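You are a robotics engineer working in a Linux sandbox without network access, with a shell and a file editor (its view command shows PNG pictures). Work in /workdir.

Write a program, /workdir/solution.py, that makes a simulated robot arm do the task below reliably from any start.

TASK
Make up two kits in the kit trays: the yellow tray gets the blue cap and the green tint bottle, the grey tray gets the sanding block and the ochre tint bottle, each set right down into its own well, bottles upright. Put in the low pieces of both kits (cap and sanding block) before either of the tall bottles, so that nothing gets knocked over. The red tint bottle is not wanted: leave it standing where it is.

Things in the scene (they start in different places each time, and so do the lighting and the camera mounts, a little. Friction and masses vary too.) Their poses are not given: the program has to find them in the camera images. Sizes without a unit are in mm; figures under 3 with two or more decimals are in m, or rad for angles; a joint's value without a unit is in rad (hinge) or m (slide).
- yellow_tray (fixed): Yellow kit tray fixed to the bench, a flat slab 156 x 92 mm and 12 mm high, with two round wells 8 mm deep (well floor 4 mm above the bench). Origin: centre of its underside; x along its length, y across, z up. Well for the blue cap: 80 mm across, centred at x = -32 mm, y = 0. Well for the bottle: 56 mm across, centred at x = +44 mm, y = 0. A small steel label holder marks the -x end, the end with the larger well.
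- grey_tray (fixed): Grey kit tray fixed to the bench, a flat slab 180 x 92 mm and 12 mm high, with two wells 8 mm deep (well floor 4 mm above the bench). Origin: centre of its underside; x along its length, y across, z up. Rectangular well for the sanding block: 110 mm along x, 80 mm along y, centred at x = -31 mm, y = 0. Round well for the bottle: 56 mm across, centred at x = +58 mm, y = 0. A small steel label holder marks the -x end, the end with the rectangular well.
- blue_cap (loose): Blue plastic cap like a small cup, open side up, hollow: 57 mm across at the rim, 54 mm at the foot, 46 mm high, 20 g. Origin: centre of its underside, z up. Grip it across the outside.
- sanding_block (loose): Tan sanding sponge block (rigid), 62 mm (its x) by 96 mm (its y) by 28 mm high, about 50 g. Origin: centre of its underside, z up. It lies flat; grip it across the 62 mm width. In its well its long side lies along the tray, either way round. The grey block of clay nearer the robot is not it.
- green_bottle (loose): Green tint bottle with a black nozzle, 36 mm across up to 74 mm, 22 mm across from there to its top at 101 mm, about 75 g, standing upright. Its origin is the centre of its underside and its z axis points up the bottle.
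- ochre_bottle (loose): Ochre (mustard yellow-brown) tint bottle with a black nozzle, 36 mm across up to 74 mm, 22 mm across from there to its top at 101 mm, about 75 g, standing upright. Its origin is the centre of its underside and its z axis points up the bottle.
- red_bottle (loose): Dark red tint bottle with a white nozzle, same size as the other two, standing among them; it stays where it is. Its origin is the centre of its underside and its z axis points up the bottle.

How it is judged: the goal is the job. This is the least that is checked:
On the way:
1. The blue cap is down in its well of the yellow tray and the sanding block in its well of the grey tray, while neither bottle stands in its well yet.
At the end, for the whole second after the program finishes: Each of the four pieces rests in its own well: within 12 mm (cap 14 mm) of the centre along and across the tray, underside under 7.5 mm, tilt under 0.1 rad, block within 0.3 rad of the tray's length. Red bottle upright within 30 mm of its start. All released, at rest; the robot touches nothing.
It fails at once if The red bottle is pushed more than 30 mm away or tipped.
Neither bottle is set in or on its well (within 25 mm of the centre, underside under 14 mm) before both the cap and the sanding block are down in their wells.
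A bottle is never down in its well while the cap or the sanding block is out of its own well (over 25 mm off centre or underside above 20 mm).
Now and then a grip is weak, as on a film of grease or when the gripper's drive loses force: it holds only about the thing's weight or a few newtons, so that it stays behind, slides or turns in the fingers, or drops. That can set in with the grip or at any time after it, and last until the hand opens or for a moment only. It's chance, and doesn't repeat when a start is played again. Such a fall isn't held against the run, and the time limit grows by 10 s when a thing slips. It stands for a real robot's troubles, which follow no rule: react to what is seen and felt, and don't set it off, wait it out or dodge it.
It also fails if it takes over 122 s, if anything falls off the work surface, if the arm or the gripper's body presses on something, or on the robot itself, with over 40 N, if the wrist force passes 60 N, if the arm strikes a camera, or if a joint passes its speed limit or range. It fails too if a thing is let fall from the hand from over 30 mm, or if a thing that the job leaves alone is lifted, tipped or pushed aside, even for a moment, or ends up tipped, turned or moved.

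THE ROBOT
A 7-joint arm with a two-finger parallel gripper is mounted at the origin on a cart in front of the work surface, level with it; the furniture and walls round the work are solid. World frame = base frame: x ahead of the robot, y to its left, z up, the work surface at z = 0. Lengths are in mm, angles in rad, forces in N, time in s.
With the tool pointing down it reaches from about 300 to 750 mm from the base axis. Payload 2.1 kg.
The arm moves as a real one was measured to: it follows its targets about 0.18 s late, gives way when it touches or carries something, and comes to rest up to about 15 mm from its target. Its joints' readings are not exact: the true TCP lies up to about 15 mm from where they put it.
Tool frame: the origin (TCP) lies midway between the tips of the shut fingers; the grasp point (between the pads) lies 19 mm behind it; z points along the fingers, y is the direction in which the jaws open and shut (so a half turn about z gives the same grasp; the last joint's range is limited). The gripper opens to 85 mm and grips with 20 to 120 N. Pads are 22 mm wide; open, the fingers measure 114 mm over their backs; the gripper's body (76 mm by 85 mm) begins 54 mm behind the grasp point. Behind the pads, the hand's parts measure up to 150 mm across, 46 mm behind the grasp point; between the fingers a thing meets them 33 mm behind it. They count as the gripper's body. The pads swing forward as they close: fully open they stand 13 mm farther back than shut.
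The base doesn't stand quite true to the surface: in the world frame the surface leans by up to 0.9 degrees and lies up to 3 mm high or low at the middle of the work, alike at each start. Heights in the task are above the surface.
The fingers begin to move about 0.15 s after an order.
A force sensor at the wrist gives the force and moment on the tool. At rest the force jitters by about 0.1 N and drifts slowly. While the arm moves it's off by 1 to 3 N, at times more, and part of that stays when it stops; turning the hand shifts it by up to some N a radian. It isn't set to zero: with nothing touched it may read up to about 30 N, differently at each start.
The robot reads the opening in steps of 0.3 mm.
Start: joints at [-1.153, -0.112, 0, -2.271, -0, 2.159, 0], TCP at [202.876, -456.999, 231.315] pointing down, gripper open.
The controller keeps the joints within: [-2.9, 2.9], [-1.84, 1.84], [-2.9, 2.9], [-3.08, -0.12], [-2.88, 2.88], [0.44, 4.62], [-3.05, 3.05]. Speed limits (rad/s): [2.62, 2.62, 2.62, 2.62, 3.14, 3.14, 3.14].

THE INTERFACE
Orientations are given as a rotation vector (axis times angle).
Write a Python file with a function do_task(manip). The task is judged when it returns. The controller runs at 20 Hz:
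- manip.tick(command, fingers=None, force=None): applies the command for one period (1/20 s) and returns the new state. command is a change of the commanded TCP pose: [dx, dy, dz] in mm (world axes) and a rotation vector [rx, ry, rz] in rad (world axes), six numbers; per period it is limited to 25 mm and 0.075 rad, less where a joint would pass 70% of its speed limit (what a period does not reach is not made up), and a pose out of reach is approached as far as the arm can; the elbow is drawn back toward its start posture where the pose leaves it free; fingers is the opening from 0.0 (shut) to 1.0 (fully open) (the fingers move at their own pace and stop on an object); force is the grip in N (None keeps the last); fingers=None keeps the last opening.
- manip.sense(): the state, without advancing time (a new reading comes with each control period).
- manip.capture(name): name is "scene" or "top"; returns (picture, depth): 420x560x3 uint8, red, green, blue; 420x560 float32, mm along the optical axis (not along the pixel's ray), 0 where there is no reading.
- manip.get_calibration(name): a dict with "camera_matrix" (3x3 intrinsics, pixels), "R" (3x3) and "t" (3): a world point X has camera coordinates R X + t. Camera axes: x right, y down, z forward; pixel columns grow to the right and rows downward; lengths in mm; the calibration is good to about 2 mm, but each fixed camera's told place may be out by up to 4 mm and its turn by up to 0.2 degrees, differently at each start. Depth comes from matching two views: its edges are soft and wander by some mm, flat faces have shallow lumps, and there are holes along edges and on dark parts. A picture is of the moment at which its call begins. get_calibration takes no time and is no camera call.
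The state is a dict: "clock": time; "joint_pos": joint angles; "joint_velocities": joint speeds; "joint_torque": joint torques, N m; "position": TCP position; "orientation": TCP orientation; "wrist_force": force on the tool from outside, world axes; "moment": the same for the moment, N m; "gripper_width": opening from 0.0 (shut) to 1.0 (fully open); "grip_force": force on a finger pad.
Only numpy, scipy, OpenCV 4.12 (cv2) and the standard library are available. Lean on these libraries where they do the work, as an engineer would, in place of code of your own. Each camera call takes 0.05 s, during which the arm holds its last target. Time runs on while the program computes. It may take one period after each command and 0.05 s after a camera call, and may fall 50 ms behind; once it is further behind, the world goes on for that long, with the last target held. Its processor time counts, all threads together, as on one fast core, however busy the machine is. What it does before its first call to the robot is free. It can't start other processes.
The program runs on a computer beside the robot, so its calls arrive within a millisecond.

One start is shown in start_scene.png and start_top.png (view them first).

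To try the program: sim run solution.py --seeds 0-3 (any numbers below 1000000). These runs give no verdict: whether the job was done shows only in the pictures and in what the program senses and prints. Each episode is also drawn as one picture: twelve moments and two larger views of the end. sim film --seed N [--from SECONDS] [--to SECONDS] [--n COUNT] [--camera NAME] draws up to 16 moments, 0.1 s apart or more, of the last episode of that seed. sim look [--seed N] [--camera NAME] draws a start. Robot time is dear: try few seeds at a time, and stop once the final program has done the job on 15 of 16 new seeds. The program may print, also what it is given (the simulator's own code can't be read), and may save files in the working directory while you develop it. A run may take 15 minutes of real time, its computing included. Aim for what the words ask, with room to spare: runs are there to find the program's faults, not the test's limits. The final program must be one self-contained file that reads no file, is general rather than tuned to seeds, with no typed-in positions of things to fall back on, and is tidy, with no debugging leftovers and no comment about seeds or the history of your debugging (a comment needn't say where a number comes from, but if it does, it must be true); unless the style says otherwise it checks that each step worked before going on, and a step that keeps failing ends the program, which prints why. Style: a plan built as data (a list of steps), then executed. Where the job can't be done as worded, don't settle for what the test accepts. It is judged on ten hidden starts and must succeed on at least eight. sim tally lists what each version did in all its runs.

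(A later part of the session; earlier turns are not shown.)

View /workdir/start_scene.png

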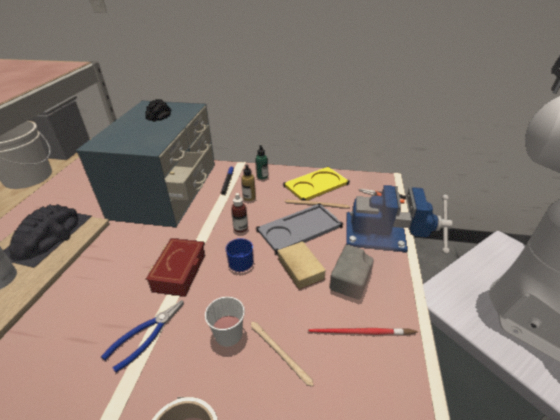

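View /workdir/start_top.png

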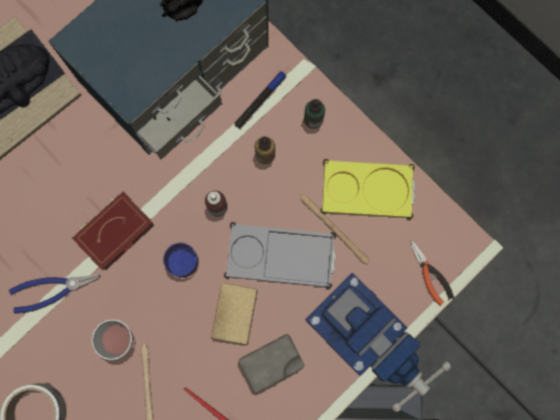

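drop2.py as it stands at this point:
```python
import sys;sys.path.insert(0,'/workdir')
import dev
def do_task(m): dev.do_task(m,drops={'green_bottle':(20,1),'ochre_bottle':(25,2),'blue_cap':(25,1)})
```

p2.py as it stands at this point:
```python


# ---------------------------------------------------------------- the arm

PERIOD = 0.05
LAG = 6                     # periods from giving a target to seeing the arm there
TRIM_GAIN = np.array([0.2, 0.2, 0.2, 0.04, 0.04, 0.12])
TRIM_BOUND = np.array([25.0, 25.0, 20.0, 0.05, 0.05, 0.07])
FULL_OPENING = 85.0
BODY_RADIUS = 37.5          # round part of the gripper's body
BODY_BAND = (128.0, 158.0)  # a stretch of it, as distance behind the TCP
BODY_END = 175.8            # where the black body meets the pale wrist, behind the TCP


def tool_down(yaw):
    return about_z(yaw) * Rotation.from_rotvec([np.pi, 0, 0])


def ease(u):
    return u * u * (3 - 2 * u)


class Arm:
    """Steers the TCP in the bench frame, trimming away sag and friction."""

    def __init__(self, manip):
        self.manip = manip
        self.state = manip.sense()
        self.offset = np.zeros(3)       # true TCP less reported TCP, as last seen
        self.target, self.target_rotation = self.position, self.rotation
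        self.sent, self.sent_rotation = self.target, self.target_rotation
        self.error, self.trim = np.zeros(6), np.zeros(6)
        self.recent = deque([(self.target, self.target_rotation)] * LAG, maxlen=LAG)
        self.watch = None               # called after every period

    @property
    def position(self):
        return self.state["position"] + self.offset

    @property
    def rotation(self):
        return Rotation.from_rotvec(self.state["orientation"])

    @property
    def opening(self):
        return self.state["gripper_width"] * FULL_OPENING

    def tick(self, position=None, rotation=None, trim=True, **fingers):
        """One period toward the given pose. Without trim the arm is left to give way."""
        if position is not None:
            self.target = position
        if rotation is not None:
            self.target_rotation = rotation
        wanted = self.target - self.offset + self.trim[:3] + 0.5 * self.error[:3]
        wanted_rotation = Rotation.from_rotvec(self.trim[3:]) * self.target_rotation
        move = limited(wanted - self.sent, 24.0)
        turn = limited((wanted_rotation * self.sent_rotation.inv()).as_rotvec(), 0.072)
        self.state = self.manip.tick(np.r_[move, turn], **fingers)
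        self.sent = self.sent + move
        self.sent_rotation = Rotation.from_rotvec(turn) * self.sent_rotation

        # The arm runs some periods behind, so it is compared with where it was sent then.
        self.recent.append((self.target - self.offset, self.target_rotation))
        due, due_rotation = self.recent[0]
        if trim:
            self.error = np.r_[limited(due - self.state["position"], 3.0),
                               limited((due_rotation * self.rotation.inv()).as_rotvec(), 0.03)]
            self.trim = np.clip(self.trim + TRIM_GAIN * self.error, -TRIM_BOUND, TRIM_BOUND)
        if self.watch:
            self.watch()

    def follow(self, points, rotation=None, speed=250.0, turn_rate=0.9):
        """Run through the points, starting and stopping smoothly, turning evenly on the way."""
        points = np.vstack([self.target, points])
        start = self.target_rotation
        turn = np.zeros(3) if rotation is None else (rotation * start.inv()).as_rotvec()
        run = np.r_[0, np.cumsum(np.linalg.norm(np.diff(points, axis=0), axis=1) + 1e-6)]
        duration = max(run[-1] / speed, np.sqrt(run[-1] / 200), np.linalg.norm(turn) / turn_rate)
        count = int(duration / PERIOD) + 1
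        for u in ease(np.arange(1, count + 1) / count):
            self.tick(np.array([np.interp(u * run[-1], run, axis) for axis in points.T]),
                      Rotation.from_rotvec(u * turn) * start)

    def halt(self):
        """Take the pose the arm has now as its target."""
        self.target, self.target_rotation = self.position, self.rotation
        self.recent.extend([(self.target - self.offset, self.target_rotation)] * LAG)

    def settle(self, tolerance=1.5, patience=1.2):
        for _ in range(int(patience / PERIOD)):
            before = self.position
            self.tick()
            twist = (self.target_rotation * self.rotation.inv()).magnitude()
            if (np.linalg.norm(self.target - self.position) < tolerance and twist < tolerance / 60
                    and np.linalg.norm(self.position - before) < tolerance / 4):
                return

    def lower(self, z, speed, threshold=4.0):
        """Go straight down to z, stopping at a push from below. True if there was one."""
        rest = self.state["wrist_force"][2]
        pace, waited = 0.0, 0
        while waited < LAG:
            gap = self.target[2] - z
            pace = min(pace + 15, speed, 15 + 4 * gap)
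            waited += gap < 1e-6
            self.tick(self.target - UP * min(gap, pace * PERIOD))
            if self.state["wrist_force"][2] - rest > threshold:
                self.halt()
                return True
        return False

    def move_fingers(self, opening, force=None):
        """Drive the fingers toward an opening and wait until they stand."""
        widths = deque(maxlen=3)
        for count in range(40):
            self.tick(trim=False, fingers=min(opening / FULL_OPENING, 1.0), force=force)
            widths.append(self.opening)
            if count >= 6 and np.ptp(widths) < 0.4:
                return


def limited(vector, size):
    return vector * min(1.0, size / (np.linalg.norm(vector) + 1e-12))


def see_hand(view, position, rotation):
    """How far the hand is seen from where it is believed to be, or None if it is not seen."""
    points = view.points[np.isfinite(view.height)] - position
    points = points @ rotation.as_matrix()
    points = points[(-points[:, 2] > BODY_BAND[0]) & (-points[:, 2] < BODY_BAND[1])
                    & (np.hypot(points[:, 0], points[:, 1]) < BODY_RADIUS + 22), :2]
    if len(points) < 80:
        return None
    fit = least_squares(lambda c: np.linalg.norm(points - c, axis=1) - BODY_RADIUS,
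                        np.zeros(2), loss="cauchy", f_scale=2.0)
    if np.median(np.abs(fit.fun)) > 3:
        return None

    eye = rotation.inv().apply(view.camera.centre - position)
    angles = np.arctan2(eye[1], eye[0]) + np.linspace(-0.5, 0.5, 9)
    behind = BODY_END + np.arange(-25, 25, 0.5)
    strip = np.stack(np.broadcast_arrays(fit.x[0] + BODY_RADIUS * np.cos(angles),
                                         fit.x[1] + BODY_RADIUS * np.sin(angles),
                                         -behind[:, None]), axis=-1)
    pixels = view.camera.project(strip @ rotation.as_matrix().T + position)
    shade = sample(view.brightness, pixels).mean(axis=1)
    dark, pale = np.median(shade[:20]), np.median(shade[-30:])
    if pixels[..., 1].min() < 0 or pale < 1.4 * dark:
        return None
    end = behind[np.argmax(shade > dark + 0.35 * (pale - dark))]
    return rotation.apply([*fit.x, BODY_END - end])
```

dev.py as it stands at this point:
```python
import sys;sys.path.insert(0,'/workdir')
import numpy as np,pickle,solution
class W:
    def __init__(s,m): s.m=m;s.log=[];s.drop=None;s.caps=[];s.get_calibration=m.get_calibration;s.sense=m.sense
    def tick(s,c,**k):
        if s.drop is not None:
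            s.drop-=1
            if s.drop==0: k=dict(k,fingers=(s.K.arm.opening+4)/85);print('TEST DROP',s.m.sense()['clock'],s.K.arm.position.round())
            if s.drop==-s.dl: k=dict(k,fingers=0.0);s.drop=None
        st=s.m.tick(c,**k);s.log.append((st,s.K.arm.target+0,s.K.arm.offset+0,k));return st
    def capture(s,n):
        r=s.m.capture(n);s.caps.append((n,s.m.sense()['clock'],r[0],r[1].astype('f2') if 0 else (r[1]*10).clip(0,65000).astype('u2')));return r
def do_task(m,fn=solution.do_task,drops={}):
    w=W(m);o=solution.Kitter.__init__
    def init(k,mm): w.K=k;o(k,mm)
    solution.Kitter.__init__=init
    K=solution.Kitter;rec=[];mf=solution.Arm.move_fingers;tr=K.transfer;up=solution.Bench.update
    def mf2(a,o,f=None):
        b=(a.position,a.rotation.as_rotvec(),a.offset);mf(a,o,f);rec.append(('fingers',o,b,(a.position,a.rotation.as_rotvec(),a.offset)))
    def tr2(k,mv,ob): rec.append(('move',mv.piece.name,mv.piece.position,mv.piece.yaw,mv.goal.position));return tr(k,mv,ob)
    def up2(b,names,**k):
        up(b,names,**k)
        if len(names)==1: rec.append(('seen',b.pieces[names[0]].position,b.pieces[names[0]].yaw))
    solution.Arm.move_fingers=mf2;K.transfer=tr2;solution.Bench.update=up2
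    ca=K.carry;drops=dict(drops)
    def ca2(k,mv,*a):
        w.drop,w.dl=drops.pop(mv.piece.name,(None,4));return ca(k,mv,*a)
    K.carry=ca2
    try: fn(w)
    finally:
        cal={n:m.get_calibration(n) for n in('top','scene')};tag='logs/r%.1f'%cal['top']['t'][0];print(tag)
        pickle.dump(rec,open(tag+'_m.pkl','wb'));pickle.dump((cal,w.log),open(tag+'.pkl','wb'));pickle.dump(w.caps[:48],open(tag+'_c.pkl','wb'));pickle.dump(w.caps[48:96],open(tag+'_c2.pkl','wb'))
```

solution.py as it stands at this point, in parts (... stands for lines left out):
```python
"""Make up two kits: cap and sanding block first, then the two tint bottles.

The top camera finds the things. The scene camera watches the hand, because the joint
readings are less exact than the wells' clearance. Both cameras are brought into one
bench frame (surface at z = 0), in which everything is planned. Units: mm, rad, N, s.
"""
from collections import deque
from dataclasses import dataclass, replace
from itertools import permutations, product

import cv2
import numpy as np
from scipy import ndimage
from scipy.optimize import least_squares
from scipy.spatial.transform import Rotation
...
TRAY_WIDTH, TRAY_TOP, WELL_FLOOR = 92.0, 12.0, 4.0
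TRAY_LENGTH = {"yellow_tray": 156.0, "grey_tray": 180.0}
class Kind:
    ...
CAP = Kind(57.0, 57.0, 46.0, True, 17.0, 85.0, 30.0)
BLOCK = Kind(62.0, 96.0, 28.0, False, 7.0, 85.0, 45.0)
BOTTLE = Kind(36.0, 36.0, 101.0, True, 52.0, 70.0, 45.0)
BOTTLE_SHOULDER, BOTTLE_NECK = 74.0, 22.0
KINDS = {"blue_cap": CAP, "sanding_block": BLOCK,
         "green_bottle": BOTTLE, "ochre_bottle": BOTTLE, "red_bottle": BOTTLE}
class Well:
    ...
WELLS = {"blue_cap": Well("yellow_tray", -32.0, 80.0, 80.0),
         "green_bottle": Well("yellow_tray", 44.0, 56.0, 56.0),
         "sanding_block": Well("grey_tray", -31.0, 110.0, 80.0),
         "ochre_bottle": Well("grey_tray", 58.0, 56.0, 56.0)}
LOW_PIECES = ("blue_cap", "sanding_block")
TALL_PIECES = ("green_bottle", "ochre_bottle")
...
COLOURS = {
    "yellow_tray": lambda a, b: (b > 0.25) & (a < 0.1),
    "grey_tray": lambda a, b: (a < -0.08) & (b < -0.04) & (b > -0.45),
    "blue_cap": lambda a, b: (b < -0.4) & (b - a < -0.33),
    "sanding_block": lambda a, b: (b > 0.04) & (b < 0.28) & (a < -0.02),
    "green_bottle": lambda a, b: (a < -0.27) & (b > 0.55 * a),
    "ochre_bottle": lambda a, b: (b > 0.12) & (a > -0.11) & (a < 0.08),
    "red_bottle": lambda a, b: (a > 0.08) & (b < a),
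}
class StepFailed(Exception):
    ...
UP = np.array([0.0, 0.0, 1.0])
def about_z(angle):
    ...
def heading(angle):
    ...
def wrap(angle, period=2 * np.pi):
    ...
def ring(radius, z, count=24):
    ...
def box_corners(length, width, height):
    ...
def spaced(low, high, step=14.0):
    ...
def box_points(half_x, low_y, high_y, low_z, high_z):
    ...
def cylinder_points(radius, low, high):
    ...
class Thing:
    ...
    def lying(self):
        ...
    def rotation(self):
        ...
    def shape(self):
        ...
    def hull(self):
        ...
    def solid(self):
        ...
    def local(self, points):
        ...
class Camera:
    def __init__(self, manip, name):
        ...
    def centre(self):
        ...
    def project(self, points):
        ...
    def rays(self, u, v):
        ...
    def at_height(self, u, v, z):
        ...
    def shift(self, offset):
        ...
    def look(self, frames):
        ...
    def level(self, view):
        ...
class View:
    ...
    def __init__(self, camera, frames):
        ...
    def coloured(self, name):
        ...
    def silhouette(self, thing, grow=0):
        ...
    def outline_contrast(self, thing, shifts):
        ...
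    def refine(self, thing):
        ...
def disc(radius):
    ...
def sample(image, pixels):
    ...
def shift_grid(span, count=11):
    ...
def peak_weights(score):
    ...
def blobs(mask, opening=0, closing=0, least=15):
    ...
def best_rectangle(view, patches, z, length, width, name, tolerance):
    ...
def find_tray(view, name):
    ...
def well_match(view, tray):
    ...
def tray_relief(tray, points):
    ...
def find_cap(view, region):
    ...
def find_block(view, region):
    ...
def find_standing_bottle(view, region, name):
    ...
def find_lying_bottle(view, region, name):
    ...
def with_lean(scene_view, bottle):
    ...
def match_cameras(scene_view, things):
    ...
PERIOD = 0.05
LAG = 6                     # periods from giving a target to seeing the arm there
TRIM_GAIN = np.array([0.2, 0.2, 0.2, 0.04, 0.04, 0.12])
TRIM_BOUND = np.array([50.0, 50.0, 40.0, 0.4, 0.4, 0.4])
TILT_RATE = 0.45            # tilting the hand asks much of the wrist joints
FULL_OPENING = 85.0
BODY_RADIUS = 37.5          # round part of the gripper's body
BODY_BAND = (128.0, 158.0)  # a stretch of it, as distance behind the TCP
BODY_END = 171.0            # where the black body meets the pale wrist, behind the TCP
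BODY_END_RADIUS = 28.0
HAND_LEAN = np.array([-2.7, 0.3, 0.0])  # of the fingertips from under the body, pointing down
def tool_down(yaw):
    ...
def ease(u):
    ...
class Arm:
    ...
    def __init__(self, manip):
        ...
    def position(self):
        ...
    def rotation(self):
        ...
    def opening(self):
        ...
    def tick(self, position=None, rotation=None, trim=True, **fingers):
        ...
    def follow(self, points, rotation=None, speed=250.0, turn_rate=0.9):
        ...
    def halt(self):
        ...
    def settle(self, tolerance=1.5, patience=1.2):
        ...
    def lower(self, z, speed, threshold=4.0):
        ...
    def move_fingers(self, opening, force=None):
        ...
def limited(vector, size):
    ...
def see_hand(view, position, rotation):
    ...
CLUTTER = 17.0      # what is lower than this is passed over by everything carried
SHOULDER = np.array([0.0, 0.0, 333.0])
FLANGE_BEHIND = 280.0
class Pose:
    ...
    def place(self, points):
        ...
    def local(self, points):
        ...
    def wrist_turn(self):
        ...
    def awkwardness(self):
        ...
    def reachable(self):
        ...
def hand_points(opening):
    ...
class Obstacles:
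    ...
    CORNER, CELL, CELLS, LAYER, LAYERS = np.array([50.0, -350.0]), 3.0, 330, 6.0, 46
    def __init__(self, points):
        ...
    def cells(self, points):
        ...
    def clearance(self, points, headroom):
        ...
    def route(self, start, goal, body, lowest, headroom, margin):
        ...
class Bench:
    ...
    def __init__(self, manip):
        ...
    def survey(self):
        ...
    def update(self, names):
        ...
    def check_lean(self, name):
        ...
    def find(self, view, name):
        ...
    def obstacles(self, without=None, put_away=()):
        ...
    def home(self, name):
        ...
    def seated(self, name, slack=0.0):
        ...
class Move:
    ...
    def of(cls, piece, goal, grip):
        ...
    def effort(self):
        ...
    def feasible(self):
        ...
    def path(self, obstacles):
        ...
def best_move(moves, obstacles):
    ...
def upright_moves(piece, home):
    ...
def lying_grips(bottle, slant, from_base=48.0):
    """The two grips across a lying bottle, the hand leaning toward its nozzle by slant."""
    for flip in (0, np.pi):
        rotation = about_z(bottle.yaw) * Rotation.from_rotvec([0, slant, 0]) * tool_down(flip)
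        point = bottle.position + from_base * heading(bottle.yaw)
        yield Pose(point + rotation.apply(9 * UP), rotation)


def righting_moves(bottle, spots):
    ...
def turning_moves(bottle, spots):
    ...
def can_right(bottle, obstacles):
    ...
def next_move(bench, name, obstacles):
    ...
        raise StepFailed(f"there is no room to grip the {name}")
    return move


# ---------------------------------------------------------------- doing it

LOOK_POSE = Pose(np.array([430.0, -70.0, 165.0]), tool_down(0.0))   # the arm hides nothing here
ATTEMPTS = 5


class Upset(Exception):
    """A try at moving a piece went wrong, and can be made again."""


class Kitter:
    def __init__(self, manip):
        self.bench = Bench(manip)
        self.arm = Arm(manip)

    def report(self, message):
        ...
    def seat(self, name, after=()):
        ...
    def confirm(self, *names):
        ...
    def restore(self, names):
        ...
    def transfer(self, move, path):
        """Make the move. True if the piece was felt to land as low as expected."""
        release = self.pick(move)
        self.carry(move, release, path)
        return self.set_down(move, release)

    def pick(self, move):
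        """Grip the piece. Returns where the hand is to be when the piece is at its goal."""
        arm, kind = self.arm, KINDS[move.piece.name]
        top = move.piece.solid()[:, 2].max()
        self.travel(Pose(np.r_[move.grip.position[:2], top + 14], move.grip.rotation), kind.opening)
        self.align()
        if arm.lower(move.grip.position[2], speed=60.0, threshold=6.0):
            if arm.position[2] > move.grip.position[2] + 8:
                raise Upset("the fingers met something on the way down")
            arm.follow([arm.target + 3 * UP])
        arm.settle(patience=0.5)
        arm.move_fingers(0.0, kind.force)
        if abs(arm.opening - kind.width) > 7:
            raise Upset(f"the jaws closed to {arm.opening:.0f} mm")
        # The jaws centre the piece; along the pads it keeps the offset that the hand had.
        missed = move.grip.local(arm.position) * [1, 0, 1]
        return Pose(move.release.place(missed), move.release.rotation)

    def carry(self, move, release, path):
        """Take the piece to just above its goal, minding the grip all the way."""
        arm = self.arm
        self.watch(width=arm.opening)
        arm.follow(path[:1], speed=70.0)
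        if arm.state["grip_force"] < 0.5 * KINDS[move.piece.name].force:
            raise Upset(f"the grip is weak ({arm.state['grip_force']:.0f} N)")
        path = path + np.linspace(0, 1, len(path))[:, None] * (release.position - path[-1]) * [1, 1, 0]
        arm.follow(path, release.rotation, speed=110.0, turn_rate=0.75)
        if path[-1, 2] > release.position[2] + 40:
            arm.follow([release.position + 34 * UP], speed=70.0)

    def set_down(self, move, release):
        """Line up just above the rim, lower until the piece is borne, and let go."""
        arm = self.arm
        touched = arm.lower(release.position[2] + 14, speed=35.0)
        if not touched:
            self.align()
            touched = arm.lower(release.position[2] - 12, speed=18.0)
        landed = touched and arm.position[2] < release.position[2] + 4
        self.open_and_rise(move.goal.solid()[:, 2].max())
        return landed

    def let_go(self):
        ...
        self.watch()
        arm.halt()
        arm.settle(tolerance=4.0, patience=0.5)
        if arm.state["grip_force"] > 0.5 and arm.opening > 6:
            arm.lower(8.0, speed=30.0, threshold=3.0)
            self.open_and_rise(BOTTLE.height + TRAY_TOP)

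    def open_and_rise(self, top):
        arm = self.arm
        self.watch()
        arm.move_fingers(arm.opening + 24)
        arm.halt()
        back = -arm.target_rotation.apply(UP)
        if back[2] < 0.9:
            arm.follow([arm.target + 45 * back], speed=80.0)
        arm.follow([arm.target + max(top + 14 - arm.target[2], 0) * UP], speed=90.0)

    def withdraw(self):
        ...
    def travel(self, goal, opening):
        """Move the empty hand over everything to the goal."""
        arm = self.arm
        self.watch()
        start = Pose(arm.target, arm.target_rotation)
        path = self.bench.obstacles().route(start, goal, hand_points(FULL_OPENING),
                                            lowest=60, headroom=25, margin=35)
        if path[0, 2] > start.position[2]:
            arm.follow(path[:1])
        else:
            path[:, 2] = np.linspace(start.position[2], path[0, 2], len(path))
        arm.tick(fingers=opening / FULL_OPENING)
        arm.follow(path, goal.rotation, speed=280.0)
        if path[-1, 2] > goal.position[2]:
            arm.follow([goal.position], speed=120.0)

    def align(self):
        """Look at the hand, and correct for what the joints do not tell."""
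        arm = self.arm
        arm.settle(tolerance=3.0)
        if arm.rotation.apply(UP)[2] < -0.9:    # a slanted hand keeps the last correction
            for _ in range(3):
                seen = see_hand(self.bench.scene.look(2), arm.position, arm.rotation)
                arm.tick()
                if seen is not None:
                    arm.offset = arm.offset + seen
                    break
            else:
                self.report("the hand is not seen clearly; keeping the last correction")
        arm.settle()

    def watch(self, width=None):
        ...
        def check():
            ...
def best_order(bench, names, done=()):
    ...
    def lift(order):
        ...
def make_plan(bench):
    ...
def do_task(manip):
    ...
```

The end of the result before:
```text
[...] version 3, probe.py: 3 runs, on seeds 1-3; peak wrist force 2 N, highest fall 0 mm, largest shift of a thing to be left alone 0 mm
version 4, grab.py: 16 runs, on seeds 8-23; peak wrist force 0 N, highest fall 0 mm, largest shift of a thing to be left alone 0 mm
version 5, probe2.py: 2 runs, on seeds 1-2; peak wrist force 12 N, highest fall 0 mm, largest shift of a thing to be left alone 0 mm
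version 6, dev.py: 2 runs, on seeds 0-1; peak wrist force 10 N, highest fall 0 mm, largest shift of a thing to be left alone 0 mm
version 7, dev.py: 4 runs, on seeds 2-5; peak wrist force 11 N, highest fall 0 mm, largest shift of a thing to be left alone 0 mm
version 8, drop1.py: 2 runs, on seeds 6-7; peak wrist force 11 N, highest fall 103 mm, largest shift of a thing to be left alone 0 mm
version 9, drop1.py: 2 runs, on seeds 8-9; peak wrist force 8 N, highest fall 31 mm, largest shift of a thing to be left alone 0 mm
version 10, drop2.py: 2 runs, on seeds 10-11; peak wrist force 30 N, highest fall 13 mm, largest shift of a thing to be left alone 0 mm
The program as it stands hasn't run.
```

```bash
cd /workdir; python3 - <<'E'
exec(open('ed.py').read())
rep("from collections import deque\n","from collections import deque\nfrom contextlib import contextmanager\n")
rep('''class Arm:
''','''class Touch(Exception):
    """The hand, or what it holds, has met something below it."""


class Arm:
''')
rep('''        self.watch = None               # called after every period
''','''        self.watch = None               # called after every period
        self.push_limit, self.touched = np.inf, False
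''')
rep('''        if self.watch:
''','''        if self.state["wrist_force"][2] > self.push_limit:
            raise Touch
        if self.watch:
''')
between("    def lower(self","    def move_fingers",'''    @contextmanager
    def until_touch(self, push):
        """Break off the enclosed motions at a push from below; touched tells if there was one."""
        self.push_limit, self.touched = self.state["wrist_force"][2] + push, False
        try:
            yield
        except Touch:
            self.touched = True
            self.halt()
        finally:
            self.push_limit = np.inf

    def lower(self, z, speed):
        """Go straight down to z at a steady pace."""
        pace = 0.0
        while (gap := self.target[2] - z) > 1e-6:
            pace = min(pace + 15, speed, 18 + 5 * gap)
            self.tick(self.target - UP * min(gap, pace * PERIOD))
        for _ in range(LAG):
            self.tick()

''')
rep('''        if arm.lower(move.grip.position[2], speed=60.0, threshold=6.0):
            if arm.position[2] > move.grip.position[2] + 8:
                raise Upset("the fingers met something on the way down")
            arm.follow([arm.target + 3 * UP])
        arm.settle(patience=0.5)
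        arm.move_fingers(0.0, kind.force)
''','''        with arm.until_touch(5.0):
            arm.lower(move.grip.position[2], speed=60.0)
            arm.settle(patience=0.7)
        if arm.touched:
            if arm.position[2] > move.grip.position[2] + 8:
                raise Upset("the fingers met something on the way down")
            arm.follow([arm.target + 6 * UP])       # the pads swing down as they close
            arm.settle(patience=0.5)
        self.gripping = True
        arm.move_fingers(0.0, kind.force)
''')
rep('''        self.arm = Arm(manip)
''','''        self.arm = Arm(manip)
        self.gripping = False
''')
rep('''< 0.5 * KINDS[move.piece.name].force:
            raise Upset(f"the grip is weak''','''< LEAST_GRIP:
            raise Upset(f"the grip is too weak''')
rep("ATTEMPTS = 5\n","LEAST_GRIP = 4.0    # with less on the pads, a piece is put down again instead of being carried\nATTEMPTS = 5\n")
rep("self.carry(move, release, path)","self.carry(release, path)")
rep("def carry(self, move, release, path)","def carry(self, release, path)")
rep('''            arm.follow([release.position + 34 * UP], speed=70.0)
''','''            arm.follow([release.position + 34 * UP], speed=70.0)
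        arm.settle(tolerance=5.0, patience=0.6)
''')
between("        touched = arm.lower(release.position[2] + 14","    def open_and_rise",'''        with arm.until_touch(3.5):
            arm.lower(release.position[2] + 14, speed=35.0)
            self.align()
        if arm.touched:     # it has slid down in the fingers: line up from higher
            arm.follow([np.r_[release.position[:2], arm.target[2] + 14]], speed=50.0)
            self.align()
        with arm.until_touch(3.5):
            arm.lower(release.position[2] - 10, speed=18.0)
        landed = arm.touched and arm.position[2] < release.position[2] + 4
        self.open_and_rise(move.goal.solid()[:, 2].max())
        return landed

    def let_go(self):
        """After an upset: stop, and lower whatever is still held until it is borne."""
        arm = self.arm
        while self.gripping:
            self.watch()
            arm.halt()
            arm.move_fingers(0.0)
            if arm.opening < 6:
                break
            try:
                self.watch(width=arm.opening)
                with arm.until_touch(3.0):
                    arm.lower(6.0, speed=30.0)
            except Upset as upset:
                self.report(f"while putting it down: {upset}")
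            else:
                self.open_and_rise(BOTTLE.height + TRAY_TOP)
        self.gripping = False
        arm.halt()

''')
rep('''        arm.move_fingers(arm.opening + 24)
''','''        arm.move_fingers(arm.opening + 24)
        self.gripping = False
''')
rep('''        if arm.rotation.apply(UP)[2] < -0.9:    # a slanted hand keeps the last correction
            for _ in range(3):
                seen = see_hand(self.bench.scene.look(2), arm.position, arm.rotation)
                arm.tick()
                if seen is not None:
                    arm.offset = arm.offset + seen
                    break
            else:
                self.report("the hand is not seen clearly; keeping the last correction")
''','''        for _ in range(2):
            seen = see_hand(self.bench.scene.look(2), arm.position, arm.rotation)
            arm.tick()
            if seen is not None and np.linalg.norm(arm.offset + seen) < 24:
                arm.offset = arm.offset + seen
                break
        else:
            self.report("the hand is not seen clearly; keeping the last correction")
''')
rep("rotation.apply(9 * UP)","rotation.apply(6 * UP)")
rep("speed=280.0","speed=300.0")
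save()
s=open('dev.py').read()
s=s.replace("""    def ca2(k,mv,*a):
        w.drop,w.dl=drops.pop(mv.piece.name,(None,4));return ca(k,mv,*a)""","""    def ca2(k,*a):
        w.drop,w.dl=drops.pop([r for r in rec if r[0]=='move'][-1][1],(None,4));return ca(k,*a)
    sh=solution.see_hand
    def sh2(v,p,R):
        e=sh(v,p,R)
        if R.apply([0,0,1])[2]>-.9: print('tilted see',e,R.apply([0,0,1]).round(2))
        return e
    solution.see_hand=sh2""")
open('dev.py','w').write(s)
E
cat > drop2.py <<'E'
import sys;sys.path.insert(0,'/workdir')
import dev
def do_task(m): dev.do_task(m,drops={'green_bottle':(28,3),'sanding_block':(25,1)})
E
rm logs/*_c*.pkl; sim run drop2.py --seeds 12-14
```

```text
seed 12: ran (83.23 s, 2.48 s of it while the program computed)
  peaks (forces smoothed over 0.04 s; joint_speed as a share of its limit): {'wrist_N': 7.59, 'joint_speed': 0.44}
  printed:
     19.1 s  blue_cap is in its well (-0.1 mm along, -0.7 mm across)
    TEST DROP 25.9667 [425. 354.  36.]
     26.3 s  sanding_block: it slipped in the fingers
     29.1 s  sanding_block is not in its well (154.8 mm along, 11.6 mm across)
     42.9 s  sanding_block is in its well (-2.5 mm along, -2.8 mm across)
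     42.9 s  confirmed: blue_cap, sanding_block
    TEST DROP 50.675 [627. 136.  85.]
     51.1 s  green_bottle: it slipped in the fingers
     54.9 s  green_bottle is not in its well (13.4 mm along, -26.0 mm across)
     68.3 s  green_bottle is in its well (2.8 mm along, -0.1 mm across)
     81.5 s  ochre_bottle is in its well (-1.3 mm along, -1.9 mm across)
     81.5 s  confirmed: blue_cap, sanding_block, green_bottle, ochre_bottle
    logs/r209.8
seed 13: ran (123.02 s, 3.32 s of it while the program computed)
  peaks (forces smoothed over 0.04 s; joint_speed as a share of its limit): {'wrist_N': 7.84, 'joint_speed': 0.44}
  printed:
     19.2 s  blue_cap is in its well (1.8 mm along, -1.4 mm across)
    TEST DROP 26.05 [426. 361.  36.]
     26.4 s  sanding_block: it slipped in the fingers
     29.2 s  sanding_block is not in its well (149.8 mm along, 2.5 mm across)
     43.1 s  sanding_block is in its well (-3.0 mm along, -0.6 mm across)
     43.1 s  confirmed: blue_cap, sanding_block
    TEST DROP 50.95 [584. 179.  84.]
     51.4 s  green_bottle: it slipped in the fingers
     53.9 s  green_bottle is not in its well (65.6 mm along, -7.1 mm across)
     68.7 s  green_bottle is not in its well (178.0 mm along, 156.3 mm across)
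    tilted see [-1.2506626   3.4833729   0.93829672] [-0.05 -0.71 -0.7 ]
    tilted see [ 3.48284329 -5.43463768  2.91868168] [-0.46  0.53 -0.71]
     89.7 s  green_bottle is not in its well (185.3 mm along, 228.3 mm across)
    105.3 s  green_bottle is in its well (3.9 mm along, 1.8 mm across)
    121.3 s  ochre_bottle is in its well (-0.3 mm along, -3.0 mm across)
    121.3 s  confirmed: blue_cap, sanding_block, green_bottle, ochre_bottle
    logs/r245.1
seed 14: ran (86.09 s, 2.44 s of it while the program computed)
  peaks (forces smoothed over 0.04 s; joint_speed as a share of its limit): {'wrist_N': 7.99, 'joint_speed': 0.45}
  printed:
     19.6 s  blue_cap is in its well (0.3 mm along, -1.7 mm across)
    TEST DROP 26.3 [414. 369.  36.]
     26.6 s  sanding_block: it slipped in the fingers
     29.5 s  sanding_block is not in its well (156.7 mm along, 4.6 mm across)
     43.7 s  sanding_block is in its well (0.3 mm along, -1.1 mm across)
     43.7 s  confirmed: blue_cap, sanding_block
    TEST DROP 51.65 [627. 143.  85.]
     52.0 s  green_bottle: it slipped in the fingers
     55.9 s  green_bottle is not in its well (14.3 mm along, -31.2 mm across)
     69.3 s  green_bottle is in its well (1.4 mm along, 0.8 mm across)
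     84.3 s  ochre_bottle is in its well (0.2 mm along, -1.5 mm across)
     84.3 s  confirmed: blue_cap, sanding_block, green_bottle, ochre_bottle
    logs/r245.5
seed 12 drawn, picture: /workdir/pics/film_46_12.png
seed 13 drawn, picture: /workdir/pics/film_46_13.png
seed 14 drawn, picture: /workdir/pics/film_46_14.png
3 run
```

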